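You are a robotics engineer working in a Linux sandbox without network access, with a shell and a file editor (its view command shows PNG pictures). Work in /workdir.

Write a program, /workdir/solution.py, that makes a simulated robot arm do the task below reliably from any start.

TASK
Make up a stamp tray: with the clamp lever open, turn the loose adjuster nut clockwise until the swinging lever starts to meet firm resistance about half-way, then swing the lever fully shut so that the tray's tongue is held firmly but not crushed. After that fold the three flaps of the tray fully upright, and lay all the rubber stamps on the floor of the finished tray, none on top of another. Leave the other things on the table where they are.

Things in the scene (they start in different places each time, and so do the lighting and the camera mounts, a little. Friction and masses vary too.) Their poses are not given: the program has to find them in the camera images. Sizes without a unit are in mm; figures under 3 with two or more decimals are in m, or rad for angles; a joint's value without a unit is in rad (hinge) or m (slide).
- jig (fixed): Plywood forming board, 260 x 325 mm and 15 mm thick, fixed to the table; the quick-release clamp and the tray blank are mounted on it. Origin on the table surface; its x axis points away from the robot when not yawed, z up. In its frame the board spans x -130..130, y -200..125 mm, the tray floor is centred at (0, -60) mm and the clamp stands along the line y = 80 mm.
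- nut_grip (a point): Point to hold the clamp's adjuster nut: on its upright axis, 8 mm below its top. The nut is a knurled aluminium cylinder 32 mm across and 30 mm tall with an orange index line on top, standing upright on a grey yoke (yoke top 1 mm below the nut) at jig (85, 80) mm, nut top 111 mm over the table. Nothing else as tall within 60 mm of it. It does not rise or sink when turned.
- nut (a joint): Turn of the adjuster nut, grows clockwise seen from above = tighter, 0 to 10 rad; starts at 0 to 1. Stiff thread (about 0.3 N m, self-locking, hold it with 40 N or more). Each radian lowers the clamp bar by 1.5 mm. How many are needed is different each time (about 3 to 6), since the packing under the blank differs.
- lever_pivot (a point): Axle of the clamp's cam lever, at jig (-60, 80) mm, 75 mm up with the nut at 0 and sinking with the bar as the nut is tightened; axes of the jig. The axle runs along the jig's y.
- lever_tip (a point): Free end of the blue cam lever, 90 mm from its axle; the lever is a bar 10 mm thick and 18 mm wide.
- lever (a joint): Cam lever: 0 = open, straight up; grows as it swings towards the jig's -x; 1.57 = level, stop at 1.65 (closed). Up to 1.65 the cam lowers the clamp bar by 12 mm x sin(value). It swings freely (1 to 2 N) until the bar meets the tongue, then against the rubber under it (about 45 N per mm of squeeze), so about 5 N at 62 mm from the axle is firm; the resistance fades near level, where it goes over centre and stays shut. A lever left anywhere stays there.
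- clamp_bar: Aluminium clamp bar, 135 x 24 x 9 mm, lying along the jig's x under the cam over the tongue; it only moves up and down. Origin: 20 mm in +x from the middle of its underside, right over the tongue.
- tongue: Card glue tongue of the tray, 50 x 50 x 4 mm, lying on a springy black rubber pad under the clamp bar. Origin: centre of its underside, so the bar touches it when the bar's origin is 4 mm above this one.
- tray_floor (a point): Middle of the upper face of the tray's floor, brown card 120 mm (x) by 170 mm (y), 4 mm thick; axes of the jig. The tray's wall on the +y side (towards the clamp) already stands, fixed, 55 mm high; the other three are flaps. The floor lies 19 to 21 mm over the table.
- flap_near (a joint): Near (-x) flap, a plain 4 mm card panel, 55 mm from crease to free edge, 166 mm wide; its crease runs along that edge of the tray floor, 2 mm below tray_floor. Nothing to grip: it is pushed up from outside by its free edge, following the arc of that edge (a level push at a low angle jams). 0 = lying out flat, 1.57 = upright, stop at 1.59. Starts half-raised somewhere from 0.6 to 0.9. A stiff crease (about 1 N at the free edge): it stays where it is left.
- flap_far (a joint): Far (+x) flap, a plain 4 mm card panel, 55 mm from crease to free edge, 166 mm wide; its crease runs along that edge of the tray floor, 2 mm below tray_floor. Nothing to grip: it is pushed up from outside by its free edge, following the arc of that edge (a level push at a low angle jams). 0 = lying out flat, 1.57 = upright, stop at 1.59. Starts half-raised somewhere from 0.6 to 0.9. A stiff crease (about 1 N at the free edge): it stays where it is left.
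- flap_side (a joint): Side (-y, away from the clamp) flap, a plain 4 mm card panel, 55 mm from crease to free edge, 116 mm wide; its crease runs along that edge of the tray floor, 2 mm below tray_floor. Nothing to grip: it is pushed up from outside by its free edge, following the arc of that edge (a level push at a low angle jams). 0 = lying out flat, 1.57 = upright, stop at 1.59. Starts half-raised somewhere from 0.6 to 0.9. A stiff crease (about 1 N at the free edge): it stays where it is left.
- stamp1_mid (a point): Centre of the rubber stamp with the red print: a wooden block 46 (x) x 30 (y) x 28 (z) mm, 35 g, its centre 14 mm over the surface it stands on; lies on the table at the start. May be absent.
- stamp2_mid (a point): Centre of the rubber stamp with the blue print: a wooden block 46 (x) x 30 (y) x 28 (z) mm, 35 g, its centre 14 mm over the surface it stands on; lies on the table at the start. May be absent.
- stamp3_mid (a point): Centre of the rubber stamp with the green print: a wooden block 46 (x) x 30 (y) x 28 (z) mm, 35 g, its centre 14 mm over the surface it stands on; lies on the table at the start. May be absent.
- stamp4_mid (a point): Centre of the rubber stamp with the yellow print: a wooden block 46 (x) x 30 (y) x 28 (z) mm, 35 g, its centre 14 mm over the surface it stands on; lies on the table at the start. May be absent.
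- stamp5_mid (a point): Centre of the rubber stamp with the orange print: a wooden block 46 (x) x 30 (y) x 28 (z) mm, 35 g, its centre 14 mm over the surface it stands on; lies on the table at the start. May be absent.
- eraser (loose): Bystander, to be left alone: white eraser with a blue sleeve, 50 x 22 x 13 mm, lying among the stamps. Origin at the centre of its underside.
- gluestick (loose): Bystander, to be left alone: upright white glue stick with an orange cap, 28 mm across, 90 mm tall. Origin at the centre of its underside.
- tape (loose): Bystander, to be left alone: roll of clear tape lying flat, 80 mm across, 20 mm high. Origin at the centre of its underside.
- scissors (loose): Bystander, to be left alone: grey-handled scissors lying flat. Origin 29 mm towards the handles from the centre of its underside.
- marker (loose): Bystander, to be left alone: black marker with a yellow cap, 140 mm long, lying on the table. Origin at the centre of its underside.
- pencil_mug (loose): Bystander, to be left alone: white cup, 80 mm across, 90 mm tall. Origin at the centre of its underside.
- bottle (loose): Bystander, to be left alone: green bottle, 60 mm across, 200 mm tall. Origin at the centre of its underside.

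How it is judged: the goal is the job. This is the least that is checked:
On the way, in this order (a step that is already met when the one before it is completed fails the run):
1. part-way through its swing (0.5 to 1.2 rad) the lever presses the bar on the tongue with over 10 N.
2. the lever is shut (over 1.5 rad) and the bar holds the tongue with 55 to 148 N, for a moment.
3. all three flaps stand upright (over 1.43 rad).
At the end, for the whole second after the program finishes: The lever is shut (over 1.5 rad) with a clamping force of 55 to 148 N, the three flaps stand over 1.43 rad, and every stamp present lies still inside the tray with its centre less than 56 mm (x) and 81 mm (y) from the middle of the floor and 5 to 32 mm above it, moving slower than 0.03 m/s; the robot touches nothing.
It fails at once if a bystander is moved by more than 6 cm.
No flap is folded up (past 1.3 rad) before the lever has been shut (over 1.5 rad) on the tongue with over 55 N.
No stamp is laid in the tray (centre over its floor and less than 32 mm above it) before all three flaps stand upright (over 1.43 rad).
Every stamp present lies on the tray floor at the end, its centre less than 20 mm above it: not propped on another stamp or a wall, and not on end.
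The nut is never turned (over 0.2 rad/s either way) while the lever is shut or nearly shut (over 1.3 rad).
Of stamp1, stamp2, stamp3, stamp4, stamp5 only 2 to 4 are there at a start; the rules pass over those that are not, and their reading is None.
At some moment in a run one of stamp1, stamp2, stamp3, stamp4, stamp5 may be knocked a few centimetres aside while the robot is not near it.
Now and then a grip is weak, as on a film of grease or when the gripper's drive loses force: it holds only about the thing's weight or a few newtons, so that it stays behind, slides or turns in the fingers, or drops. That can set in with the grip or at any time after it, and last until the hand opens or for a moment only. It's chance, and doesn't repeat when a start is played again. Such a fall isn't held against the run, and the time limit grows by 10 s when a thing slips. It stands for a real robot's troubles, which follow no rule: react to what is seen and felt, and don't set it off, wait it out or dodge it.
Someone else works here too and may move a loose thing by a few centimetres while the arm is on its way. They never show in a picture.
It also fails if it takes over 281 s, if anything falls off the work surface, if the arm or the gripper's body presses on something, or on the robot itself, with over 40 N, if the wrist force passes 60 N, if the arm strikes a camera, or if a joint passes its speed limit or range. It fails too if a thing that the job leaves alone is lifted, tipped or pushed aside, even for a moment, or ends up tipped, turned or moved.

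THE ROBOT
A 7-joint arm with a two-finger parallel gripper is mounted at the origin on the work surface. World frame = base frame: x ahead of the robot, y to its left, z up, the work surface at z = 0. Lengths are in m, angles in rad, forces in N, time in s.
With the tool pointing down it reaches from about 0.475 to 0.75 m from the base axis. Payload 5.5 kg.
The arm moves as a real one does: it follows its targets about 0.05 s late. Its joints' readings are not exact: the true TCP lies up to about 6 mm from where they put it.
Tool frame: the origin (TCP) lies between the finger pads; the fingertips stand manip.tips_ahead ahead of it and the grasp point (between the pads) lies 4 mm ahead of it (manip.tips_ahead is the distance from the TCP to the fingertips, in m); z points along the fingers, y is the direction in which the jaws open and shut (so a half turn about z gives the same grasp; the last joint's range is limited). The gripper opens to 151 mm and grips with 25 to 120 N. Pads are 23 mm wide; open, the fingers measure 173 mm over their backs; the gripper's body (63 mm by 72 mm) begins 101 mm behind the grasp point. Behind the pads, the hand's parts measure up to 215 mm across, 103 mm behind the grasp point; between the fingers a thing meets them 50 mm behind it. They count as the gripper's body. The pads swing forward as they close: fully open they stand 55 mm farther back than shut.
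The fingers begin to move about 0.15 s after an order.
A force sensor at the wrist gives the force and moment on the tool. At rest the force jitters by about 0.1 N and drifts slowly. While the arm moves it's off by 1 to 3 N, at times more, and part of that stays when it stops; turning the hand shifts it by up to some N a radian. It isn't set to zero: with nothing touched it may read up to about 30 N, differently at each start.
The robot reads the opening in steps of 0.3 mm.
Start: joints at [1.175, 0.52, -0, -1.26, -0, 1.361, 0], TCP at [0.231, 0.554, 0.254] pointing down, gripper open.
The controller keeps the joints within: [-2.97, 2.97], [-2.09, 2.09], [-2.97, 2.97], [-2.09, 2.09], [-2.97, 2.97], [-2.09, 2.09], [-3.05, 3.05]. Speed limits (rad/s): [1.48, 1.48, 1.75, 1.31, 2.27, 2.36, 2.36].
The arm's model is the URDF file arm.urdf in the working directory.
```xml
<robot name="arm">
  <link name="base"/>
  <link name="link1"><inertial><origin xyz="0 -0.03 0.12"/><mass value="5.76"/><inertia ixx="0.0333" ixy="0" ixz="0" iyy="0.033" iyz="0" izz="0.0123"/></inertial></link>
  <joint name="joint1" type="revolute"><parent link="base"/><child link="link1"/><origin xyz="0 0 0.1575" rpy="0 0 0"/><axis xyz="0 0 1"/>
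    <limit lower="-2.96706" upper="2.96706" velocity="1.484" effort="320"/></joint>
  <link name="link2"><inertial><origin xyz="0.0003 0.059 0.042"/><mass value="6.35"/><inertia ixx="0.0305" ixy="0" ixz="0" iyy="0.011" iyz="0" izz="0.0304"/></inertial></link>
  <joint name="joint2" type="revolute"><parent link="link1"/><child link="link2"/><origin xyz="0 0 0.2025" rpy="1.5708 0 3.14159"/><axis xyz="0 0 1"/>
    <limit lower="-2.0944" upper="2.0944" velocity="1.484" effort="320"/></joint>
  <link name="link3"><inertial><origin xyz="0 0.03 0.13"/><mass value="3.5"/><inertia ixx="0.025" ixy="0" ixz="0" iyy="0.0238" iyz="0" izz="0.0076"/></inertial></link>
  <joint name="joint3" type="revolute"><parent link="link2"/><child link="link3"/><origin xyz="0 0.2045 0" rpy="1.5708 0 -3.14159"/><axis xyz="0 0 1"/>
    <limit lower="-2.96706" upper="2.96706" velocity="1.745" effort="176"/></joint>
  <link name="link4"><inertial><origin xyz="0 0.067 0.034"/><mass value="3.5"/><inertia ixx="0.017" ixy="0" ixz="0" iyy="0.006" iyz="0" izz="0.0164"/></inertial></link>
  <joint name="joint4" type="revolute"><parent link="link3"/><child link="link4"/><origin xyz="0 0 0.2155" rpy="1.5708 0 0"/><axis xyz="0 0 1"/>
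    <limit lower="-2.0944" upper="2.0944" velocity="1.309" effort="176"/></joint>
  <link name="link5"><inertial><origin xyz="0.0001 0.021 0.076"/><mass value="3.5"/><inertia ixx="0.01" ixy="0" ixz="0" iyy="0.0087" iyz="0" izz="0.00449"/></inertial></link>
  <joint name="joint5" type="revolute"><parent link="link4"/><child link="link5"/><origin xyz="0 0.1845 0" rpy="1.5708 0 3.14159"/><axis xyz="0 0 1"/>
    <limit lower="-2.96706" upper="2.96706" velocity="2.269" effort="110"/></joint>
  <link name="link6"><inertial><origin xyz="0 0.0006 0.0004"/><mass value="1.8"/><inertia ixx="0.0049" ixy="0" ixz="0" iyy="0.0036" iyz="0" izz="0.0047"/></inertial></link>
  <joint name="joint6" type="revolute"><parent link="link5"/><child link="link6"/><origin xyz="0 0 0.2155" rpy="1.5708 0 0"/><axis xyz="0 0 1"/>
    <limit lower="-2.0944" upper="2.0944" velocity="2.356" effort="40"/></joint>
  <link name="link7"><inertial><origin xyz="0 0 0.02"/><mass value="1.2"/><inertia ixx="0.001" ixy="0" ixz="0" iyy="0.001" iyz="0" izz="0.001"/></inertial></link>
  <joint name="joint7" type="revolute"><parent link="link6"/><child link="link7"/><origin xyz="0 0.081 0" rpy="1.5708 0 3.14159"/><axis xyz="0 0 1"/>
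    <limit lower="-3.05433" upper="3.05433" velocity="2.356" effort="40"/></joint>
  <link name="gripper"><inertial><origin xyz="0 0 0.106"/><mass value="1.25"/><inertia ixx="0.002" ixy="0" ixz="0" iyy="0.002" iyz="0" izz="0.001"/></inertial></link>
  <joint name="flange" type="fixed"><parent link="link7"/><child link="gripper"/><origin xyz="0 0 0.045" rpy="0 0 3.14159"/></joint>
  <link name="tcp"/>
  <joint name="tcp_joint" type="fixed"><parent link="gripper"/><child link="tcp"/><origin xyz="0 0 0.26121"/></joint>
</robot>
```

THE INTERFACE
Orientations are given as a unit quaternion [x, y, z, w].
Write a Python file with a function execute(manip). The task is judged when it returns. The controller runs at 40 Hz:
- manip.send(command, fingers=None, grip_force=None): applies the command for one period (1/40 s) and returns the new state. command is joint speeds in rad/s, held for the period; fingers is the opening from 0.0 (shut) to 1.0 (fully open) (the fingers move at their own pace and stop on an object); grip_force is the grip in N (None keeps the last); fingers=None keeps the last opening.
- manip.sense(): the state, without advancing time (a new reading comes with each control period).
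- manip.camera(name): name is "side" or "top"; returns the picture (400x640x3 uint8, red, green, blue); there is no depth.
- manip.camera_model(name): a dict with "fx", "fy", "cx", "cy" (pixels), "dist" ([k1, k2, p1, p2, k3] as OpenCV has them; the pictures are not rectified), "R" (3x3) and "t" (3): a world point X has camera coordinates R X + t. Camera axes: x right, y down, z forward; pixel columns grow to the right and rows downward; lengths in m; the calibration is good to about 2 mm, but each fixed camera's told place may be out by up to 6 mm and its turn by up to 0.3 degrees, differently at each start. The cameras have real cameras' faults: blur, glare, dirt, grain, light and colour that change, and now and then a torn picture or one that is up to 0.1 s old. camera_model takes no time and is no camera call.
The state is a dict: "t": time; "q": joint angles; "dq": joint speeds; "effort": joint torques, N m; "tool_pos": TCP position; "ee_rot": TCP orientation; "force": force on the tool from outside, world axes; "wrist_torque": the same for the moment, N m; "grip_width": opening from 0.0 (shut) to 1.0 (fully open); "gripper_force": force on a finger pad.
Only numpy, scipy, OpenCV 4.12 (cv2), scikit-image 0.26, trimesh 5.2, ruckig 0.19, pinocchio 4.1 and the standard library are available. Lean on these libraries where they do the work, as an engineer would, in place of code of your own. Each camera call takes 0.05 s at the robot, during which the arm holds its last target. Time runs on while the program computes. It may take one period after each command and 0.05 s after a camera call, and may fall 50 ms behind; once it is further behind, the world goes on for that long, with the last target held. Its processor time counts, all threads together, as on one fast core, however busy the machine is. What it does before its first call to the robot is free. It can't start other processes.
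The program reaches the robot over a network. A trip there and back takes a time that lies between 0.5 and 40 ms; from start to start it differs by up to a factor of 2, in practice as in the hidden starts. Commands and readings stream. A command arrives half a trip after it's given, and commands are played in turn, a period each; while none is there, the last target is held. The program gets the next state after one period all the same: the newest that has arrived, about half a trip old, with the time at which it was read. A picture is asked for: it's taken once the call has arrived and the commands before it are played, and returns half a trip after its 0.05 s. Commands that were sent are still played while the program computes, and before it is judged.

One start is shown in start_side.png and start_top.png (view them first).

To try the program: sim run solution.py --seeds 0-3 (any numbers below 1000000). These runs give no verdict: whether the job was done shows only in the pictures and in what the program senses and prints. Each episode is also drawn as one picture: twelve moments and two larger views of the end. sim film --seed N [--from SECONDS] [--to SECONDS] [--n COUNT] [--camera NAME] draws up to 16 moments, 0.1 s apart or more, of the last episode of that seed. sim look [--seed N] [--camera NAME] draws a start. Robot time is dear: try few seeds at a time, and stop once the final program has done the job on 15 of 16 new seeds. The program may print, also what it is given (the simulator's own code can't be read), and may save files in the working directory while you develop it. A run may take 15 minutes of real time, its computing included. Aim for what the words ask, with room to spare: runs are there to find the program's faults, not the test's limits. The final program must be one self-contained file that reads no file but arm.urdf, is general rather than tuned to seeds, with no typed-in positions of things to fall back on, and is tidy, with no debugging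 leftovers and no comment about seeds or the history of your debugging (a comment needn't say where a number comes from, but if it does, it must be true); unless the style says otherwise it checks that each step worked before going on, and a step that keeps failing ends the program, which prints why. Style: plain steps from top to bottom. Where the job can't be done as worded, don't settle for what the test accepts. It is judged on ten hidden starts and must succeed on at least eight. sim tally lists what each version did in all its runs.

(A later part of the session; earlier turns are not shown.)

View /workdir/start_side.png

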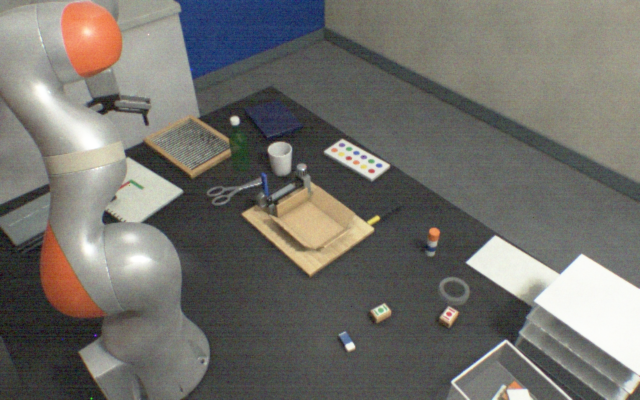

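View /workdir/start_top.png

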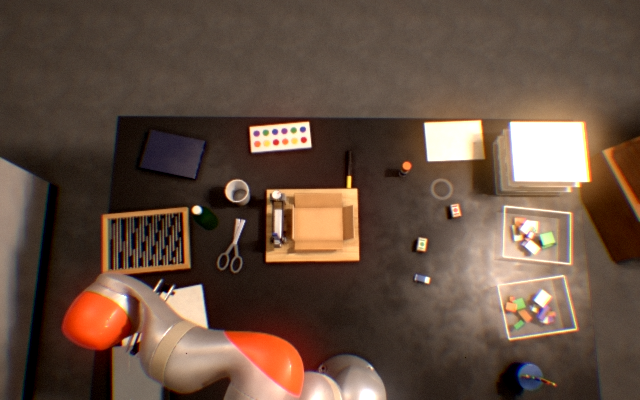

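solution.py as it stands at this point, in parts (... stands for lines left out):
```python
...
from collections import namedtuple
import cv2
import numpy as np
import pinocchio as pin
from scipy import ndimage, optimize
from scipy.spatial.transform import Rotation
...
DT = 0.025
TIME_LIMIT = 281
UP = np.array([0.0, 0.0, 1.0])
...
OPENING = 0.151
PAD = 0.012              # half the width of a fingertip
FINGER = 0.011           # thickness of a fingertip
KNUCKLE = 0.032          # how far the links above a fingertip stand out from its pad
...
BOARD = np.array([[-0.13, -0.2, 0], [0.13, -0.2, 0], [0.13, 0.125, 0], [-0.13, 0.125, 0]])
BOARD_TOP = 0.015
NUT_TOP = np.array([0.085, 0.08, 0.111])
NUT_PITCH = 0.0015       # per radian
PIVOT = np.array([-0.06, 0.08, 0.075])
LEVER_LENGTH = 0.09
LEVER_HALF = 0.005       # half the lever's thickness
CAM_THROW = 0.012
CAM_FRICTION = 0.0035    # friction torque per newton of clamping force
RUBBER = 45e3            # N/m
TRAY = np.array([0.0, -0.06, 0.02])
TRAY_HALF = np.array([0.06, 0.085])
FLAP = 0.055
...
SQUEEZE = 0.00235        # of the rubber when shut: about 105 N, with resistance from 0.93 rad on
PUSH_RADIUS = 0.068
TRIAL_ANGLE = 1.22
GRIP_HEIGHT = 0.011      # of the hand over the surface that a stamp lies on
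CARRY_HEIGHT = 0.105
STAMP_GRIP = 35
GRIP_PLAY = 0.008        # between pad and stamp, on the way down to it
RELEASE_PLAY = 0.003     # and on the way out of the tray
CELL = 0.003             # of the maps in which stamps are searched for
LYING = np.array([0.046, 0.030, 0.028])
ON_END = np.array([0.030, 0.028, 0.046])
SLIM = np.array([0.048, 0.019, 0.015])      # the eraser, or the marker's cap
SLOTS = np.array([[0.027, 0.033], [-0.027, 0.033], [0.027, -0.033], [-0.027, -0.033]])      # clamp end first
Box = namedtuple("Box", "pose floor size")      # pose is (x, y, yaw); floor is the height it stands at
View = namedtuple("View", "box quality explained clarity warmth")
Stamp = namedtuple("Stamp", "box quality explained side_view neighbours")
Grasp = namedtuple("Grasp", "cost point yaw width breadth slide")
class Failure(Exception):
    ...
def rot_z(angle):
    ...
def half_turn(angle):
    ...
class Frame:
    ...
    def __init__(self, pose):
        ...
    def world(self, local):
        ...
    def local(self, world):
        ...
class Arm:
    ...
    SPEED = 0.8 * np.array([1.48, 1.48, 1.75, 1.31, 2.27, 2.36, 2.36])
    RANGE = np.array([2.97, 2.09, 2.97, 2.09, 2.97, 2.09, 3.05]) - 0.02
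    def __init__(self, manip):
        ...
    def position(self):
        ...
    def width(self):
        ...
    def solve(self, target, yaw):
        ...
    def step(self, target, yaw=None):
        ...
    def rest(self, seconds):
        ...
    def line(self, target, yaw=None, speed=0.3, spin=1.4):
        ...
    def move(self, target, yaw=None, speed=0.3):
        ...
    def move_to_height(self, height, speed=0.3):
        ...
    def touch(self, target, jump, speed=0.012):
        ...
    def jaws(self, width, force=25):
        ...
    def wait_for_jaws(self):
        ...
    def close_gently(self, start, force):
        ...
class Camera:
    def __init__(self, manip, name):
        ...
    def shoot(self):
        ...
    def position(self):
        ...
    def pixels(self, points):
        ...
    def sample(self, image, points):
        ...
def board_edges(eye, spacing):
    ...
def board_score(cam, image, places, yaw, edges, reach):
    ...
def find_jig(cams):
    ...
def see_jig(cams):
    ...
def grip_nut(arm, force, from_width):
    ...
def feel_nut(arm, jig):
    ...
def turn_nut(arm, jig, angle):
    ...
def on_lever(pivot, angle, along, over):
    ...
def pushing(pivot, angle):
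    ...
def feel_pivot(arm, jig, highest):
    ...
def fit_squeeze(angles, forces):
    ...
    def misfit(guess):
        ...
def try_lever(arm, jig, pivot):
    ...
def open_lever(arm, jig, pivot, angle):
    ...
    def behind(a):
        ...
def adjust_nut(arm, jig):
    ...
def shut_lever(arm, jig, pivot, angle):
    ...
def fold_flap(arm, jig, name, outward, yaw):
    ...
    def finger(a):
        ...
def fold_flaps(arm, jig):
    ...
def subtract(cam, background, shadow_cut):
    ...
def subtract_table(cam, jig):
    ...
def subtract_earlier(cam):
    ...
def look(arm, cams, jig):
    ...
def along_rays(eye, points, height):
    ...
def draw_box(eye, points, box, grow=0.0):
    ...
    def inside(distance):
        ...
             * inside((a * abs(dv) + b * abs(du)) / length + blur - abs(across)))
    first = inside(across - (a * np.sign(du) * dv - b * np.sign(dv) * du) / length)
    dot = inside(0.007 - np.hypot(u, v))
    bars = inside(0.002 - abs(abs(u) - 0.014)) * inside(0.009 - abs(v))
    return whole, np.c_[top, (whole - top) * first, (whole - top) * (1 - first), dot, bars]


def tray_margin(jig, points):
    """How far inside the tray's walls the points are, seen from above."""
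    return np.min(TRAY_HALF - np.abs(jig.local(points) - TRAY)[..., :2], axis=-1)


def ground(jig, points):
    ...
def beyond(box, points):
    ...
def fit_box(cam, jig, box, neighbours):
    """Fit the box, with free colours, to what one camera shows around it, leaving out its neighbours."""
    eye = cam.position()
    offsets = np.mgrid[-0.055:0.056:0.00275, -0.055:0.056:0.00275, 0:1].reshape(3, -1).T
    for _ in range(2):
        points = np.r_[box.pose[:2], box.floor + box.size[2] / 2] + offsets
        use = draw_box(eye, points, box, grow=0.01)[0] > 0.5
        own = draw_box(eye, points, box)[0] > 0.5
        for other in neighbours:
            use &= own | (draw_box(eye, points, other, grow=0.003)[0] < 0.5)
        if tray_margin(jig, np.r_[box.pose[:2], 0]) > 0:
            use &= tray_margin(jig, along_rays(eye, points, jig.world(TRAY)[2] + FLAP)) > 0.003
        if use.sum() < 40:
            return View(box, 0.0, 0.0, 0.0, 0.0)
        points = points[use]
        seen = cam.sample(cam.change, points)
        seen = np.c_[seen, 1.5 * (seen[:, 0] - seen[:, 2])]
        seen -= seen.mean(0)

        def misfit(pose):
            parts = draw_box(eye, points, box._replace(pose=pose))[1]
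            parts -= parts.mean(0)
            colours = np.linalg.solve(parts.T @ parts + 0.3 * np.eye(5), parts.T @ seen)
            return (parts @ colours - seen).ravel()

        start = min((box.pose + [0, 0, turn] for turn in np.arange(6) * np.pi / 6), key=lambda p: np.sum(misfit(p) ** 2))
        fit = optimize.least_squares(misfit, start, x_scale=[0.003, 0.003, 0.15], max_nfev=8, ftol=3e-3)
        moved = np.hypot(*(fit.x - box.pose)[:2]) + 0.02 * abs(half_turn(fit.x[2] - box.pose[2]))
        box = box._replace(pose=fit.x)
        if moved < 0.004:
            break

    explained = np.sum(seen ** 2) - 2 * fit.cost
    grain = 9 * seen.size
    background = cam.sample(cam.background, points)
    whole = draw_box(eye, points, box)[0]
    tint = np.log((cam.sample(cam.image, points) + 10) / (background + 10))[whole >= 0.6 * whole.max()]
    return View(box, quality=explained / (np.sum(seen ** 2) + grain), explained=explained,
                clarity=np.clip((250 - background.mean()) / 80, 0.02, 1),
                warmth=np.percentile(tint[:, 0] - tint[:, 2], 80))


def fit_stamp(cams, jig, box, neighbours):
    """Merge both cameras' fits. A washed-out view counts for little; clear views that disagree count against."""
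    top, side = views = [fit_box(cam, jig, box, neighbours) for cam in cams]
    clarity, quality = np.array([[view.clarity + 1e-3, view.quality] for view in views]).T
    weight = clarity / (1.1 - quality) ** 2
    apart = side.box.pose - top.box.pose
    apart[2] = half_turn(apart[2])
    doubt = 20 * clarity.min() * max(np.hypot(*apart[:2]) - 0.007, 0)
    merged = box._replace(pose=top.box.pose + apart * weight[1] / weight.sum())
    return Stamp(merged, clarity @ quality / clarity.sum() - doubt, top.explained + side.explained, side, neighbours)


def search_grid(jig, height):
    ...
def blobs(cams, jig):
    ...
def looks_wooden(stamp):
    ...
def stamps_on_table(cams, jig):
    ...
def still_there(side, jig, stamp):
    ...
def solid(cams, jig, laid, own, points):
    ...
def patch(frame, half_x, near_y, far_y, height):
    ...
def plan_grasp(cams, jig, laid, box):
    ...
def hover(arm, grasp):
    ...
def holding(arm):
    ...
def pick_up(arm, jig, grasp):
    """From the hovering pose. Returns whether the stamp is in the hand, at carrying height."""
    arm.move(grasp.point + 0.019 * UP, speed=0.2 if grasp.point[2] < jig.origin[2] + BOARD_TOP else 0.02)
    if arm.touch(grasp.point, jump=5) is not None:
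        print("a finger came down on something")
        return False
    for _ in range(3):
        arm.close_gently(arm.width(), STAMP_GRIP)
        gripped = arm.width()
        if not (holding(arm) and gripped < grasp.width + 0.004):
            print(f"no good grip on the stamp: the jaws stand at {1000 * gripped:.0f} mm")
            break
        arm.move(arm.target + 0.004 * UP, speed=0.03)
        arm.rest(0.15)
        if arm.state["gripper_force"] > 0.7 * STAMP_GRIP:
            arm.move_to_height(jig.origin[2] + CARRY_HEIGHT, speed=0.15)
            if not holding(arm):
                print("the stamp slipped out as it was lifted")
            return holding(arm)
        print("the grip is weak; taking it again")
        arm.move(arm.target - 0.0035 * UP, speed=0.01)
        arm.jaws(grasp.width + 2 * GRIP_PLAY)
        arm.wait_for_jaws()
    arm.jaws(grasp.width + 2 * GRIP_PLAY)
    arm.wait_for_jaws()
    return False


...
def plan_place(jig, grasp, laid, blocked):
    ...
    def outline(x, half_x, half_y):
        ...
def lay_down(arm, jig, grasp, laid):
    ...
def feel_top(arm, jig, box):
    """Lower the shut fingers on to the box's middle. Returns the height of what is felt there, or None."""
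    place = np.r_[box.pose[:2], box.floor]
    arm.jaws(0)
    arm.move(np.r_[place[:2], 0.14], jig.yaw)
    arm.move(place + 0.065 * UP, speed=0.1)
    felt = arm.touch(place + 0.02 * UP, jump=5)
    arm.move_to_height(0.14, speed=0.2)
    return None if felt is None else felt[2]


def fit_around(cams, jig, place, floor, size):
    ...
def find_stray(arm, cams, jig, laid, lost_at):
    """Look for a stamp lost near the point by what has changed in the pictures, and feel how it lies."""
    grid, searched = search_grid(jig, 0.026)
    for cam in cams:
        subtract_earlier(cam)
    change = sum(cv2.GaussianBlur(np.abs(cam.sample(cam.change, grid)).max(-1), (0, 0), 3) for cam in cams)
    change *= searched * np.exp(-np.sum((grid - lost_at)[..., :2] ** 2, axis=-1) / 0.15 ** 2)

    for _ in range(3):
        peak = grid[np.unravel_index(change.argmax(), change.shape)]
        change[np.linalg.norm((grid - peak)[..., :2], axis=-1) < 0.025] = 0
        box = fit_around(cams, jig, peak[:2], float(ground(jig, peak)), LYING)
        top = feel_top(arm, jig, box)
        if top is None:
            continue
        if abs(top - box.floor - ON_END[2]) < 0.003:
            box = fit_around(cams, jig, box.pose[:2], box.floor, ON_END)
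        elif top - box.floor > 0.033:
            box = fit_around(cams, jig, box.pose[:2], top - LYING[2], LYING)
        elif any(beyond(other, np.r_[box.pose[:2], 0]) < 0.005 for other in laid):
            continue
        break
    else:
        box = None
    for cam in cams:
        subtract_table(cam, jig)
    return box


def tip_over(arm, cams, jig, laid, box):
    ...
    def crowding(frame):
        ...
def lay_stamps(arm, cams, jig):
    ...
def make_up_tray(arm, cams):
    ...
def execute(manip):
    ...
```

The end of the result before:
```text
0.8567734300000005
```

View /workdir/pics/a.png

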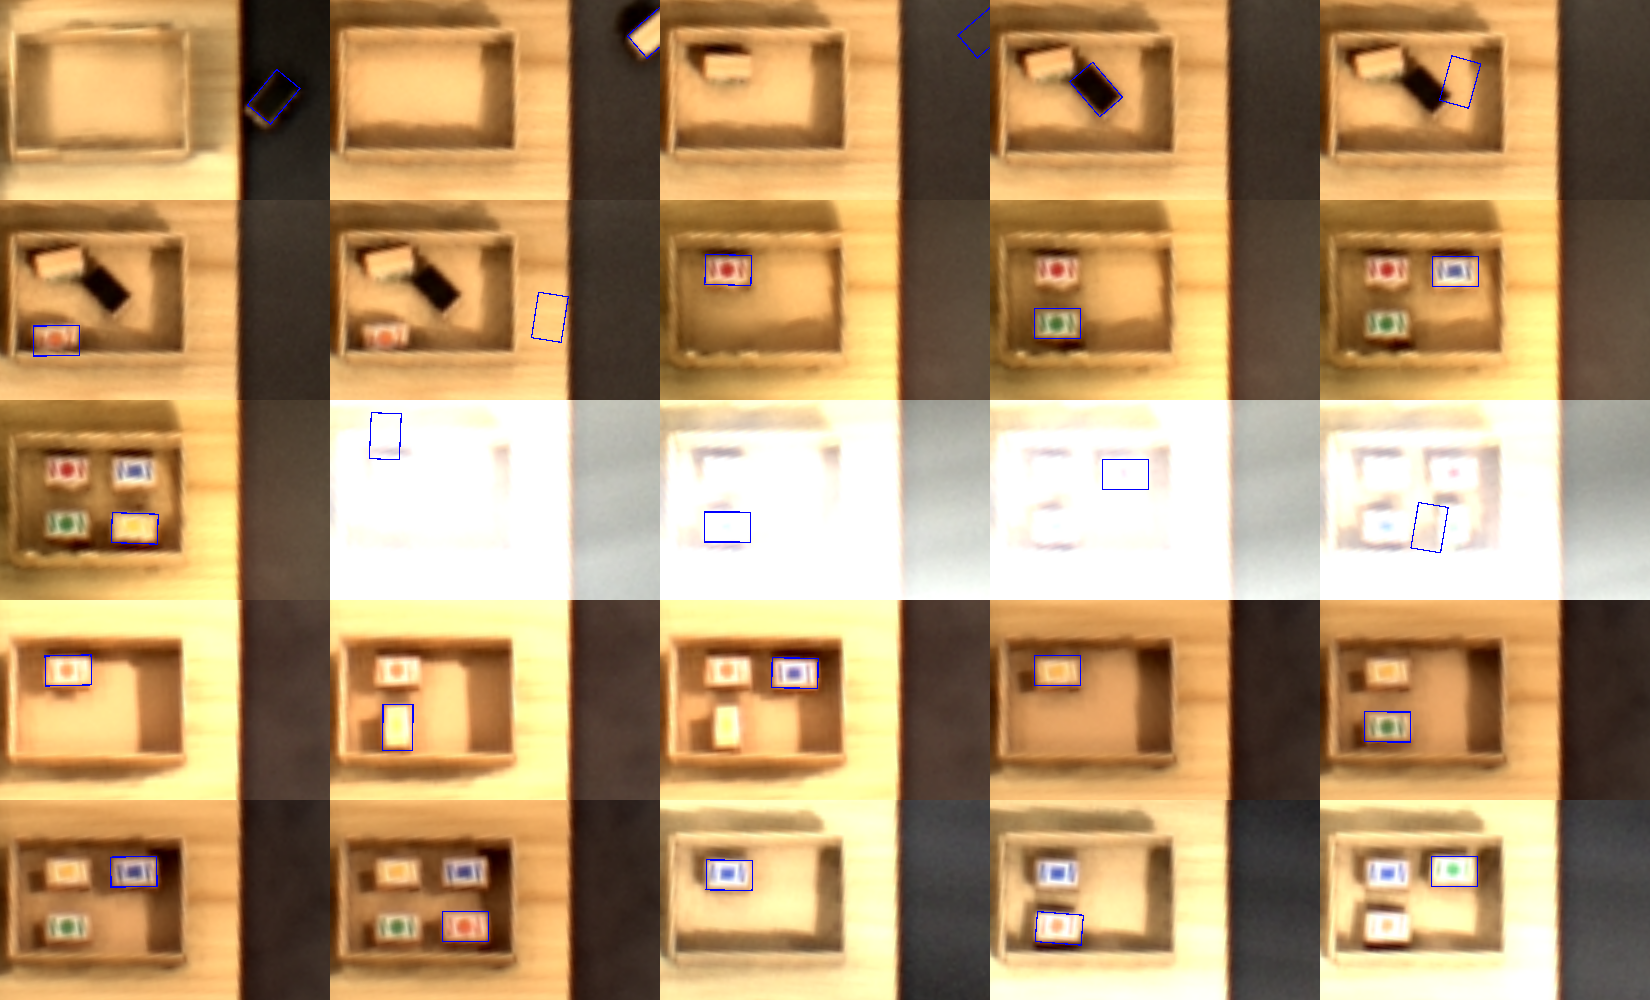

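```bash
cd /workdir; python - <<'E'
s=open('solution.py').read()
def rep(a,b):
    global s
    assert a in s,a
    s=s.replace(a,b)
rep('''def tray_margin(''','''def clarity(background):
    """From nearly 0 to 1, how far a background colour is from being washed out."""
    return np.clip((250 - background.mean(-1)) / 80, 0.02, 1)


def tray_margin(''')
rep("clarity=np.clip((250 - background.mean()) / 80, 0.02, 1),","clarity=clarity(background.mean(0)),")
rep("clarity, quality = np.array([[view.clarity + 1e-3, view.quality] for view in views]).T","clear, quality, explained = np.array([[view.clarity + 1e-3, view.quality, view.explained] for view in views]).T")
rep("weight = clarity /","weight = clear /");rep("clarity.min()","clear.min()")
rep("clarity @ quality / clarity.sum() - doubt, top.explained + side.explained,","clear @ quality / clear.sum() - doubt, clear @ explained,")
rep('''    change = sum(cv2.GaussianBlur(np.abs(cam.sample(cam.change, grid)).max(-1), (0, 0), 3) for cam in cams)
''','''    change = sum(cam.sample(np.abs(cam.change).max(-1) * clarity(cam.background), grid) for cam in cams)
    change = cv2.GaussianBlur(change, (0, 0), 3)
''')
rep('''    """Lower the shut fingers on to the box's middle. Returns the height of what is felt there, or None."""
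    place = np.r_[box.pose[:2], box.floor]
''','''    """Lower the shut fingers on to the box, clear of the walls. Returns the height of what is felt, or None."""
    place = np.r_[box.pose[:2], box.floor]
    local = jig.local(place) - TRAY
    if tray_margin(jig, place) > 0:
        local[:2] = np.clip(local[:2], 0.021 - TRAY_HALF, TRAY_HALF - 0.021)
    else:
        axis = np.argmax(np.abs(local[:2]) - TRAY_HALF)
        local[axis] = np.copysign(max(abs(local[axis]), TRAY_HALF[axis] + 0.021), local[axis])
    place = jig.world(TRAY + local)
''')
rep('''    arm.move(grasp.point + 0.019 * UP, speed=0.2 if grasp.point[2] < jig.origin[2] + BOARD_TOP else 0.02)
''','''    by_the_walls = tray_margin(jig, grasp.point) > -0.07
    arm.move_to_height(max(grasp.point[2] + 0.019, by_the_walls * (jig.world(TRAY)[2] + FLAP + 0.005)), speed=0.2)
''')
open('solution.py','w').write(s)
E
(cat solution.py; echo 'DROPS=[(-.215,1),None,(-.175,1),(-.12,.08)]'; cat drops.py harness.py) > y.py
sim run y.py --seeds 17,21,22
```

```text
seed 17: ran (248.42 s, 13.05 s of it while the program computed)
  peaks (forces smoothed over 0.04 s; joint_speed as a share of its limit): {'wrist_N': 27.59, 'joint_speed': 0.79}; upsets: ['stamp4 knocked at 41.4 s']
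  printed:
    nut at about 3.27 rad: resistance from 0.99 rad on, for about 89 N when shut
    nut at about 3.45 rad: resistance from 0.94 rad on, for about 104 N when shut
    lever shut, its stop felt 1.0 mm above the axle
    near flap upright, its stop felt -0.7 mm from where expected
    far flap upright, its stop felt +1.2 mm from where expected
    side flap upright, its stop felt +2.0 mm from where expected
    0 in the tray, 4 on the table
       place [27. 33.  0.] w 0.046 slide 0.000 cost 0.00 t 82
       FORCED DROP at [-0.073 -0.214  0.105]
    the stamp fell on the way
    0 in the tray, 3 on the table
       stray [-118. -197.  -20.] 17.64 [0.03  0.028 0.046] t 94
    it stands on end; tipping it over
    0 in the tray, 3 on the table
       stray [ -83. -184.  -20.] 5.08 [0.03  0.028 0.046] t 112
    it stands on end; tipping it over
    0 in the tray, 4 on the table
       place [27. 33.  0.] w 0.046 slide 0.000 cost 0.00 t 133
    1 in the tray, 3 on the table
       place [-27.  33.   0.] w 0.046 slide 0.000 cost 0.00 t 152
       FORCED DROP at [-0.03  -0.171  0.105]
    the stamp fell on the way
    1 in the tray, 2 on the table
       stray [-39. -13.   0.] 20.2 [0.046 0.03  0.028] t 164
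    it lies flat in the tray
    2 in the tray, 2 on the table
       place [ 27. -33.   0.] w 0.046 slide 0.000 cost 0.00 t 175
       FORCED DROP at [ 0.027 -0.093  0.08 ]
    the stamp fell as it was lowered
    2 in the tray, 1 on the table
       stray [-11. -43.   0.] 28.25 [0.046 0.03  0.028] t 205
    it lies flat in the tray
    3 in the tray, 1 on the table
       place [ 35. -31.   0.] w 0.046 slide 0.000 cost 0.00 t 216
    4 in the tray, 0 on the table
    near flap upright, its stop felt +0.2 mm from where expected
    far flap upright, its stop felt +0.2 mm from where expected
    side flap upright, its stop felt +0.2 mm from where expected
    the tray is made up
    data/r_79610558.pkl
seed 21: stopped at 281.01 s: out of time (281.01 s, 20.35 s of it while the program computed)
  peaks (forces smoothed over 0.04 s; joint_speed as a share of its limit): {'wrist_N': 22.49, 'joint_speed': 0.79}; upsets: ['stamp1 knocked at 41.8 s']
  printed:
    nut at about 2.71 rad: resistance from 1.11 rad on, for about 56 N when shut
    nut at about 3.46 rad: resistance from 0.94 rad on, for about 104 N when shut
    lever shut, its stop felt 1.1 mm above the axle
    near flap upright, its stop felt -0.8 mm from where expected
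    far flap upright, its stop felt +1.3 mm from where expected
    side flap upright, its stop felt +1.9 mm from where expected
    0 in the tray, 3 on the table
    the grip is weak; taking it again
       place [27. 33.  0.] w 0.046 slide 0.000 cost 0.03 t 86
       FORCED DROP at [-0.037 -0.21   0.105]
    the stamp fell on the way
    0 in the tray, 2 on the table
       stray [  34. -122.   -5.] -0.06 [0.046 0.03  0.028] t 98
    picking it up again
    a finger came down on something
    0 in the tray, 2 on the table
       stray [  33. -121.   -5.] 12.5 [0.046 0.03  0.028] t 115
    picking it up again
    a finger came down on something
    0 in the tray, 2 on the table
       stray [  33. -121.   -5.] 25.17 [0.046 0.03  0.028] t 132
    picking it up again
    a finger came down on something
    0 in the tray, 2 on the table
       stray [  33. -122.   -5.] 12.51 [0.046 0.03  0.028] t 149
    picking it up again
    a finger came down on something
    0 in the tray, 2 on the table
       stray [  34. -121.   -5.] 25.14 [0.046 0.03  0.028] t 166
    picking it up again
    a finger came down on something
    0 in the tray, 2 on the table
       stray [  32. -120.   -5.] 25.24 [0.046 0.03  0.028] t 183
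    picking it up again
    a finger came down on something
    0 in the tray, 2 on the table
       stray [  32. -120.   -5.] 25.24 [0.046 0.03  0.028] t 200
    picking it up again
    a finger came down on something
    0 in the tray, 2 on the table
       stray [  32. -119.   -5.] 25.28 [0.046 0.03  0.028] t 217
    picking it up again
    a finger came down on something
    0 in the tray, 2 on the table
       stray [  32. -120.   -5.] 25.26 [0.046 0.03  0.028] t 234
    picking it up again
    a finger came down on something
    0 in the tray, 2 on the table
       stray [  32. -120.   -5.] 25.24 [0.046 0.03  0.028] t 252
    picking it up again
    a finger came down on something
    0 in the tray, 2 on the table
       stray [  32. -120.   -5.] 25.13 [0.046 0.03  0.028] t 269
    picking it up again
    a finger came down on something
    0 in the tray, 2 on the table
    data/r_7bab617c.pkl
seed 22: ran (178.93 s, 11.38 s of it while the program computed)
  peaks (forces smoothed over 0.04 s; joint_speed as a share of its limit): {'wrist_N': 25.44, 'joint_speed': 0.78}
  printed:
    nut at about 3.50 rad: resistance from 0.83 rad on, for about 142 N when shut
    nut at about 3.06 rad: resistance from 0.93 rad on, for about 106 N when shut
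    lever shut, its stop felt 1.2 mm above the axle
    near flap upright, its stop felt -0.4 mm from where expected
    far flap upright, its stop felt +0.8 mm from where expected
    side flap upright, its stop felt +2.0 mm from where expected
    0 in the tray, 4 on the table
       place [27. 33.  0.] w 0.046 slide 0.000 cost 0.00 t 82
       FORCED DROP at [ 0.035 -0.211  0.105]
    the stamp fell on the way
    0 in the tray, 3 on the table
       stray [  26. -127.   -5.] 1.17 [0.03  0.028 0.046] t 93
    it stands on end; tipping it over
    0 in the tray, 3 on the table
       stray [  56. -113.   -5.] 37.4 [0.03  0.028 0.046] t 110
    it stands on end; tipping it over
    0 in the tray, 3 on the table
       stray [  92. -129.   -5.] 34.8 [0.03  0.028 0.046] t 128
    it stands on end; tipping it over
    0 in the tray, 3 on the table
       stray [  54. -141.   13.] 22.34 [0.046 0.03  0.028] t 145
    picking it up again
       place [27. 33.  0.] w 0.046 slide 0.000 cost 0.00 t 155
    the stamp came down on something; trying beside it
       place [-27.  33.   0.] w 0.046 slide 0.000 cost 0.00 t 161
    the stamp came down on something; trying beside it
       place [ 27. -33.   0.] w 0.046 slide 0.000 cost 0.00 t 167
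    the stamp came down on something; trying beside it
       place [20. 30.  0.] w 0.046 slide 0.000 cost 0.00 t 172
    the stamp came down on something; trying beside it
    stopped: the stamp cannot be lowered to the tray's floor
    data/r_74bd572e.pkl
seed 17 drawn, picture: /workdir/pics/film_35_17.png
seed 21 drawn, picture: /workdir/pics/film_35_21.png
seed 22 drawn, picture: /workdir/pics/film_35_22.png
3 run
```

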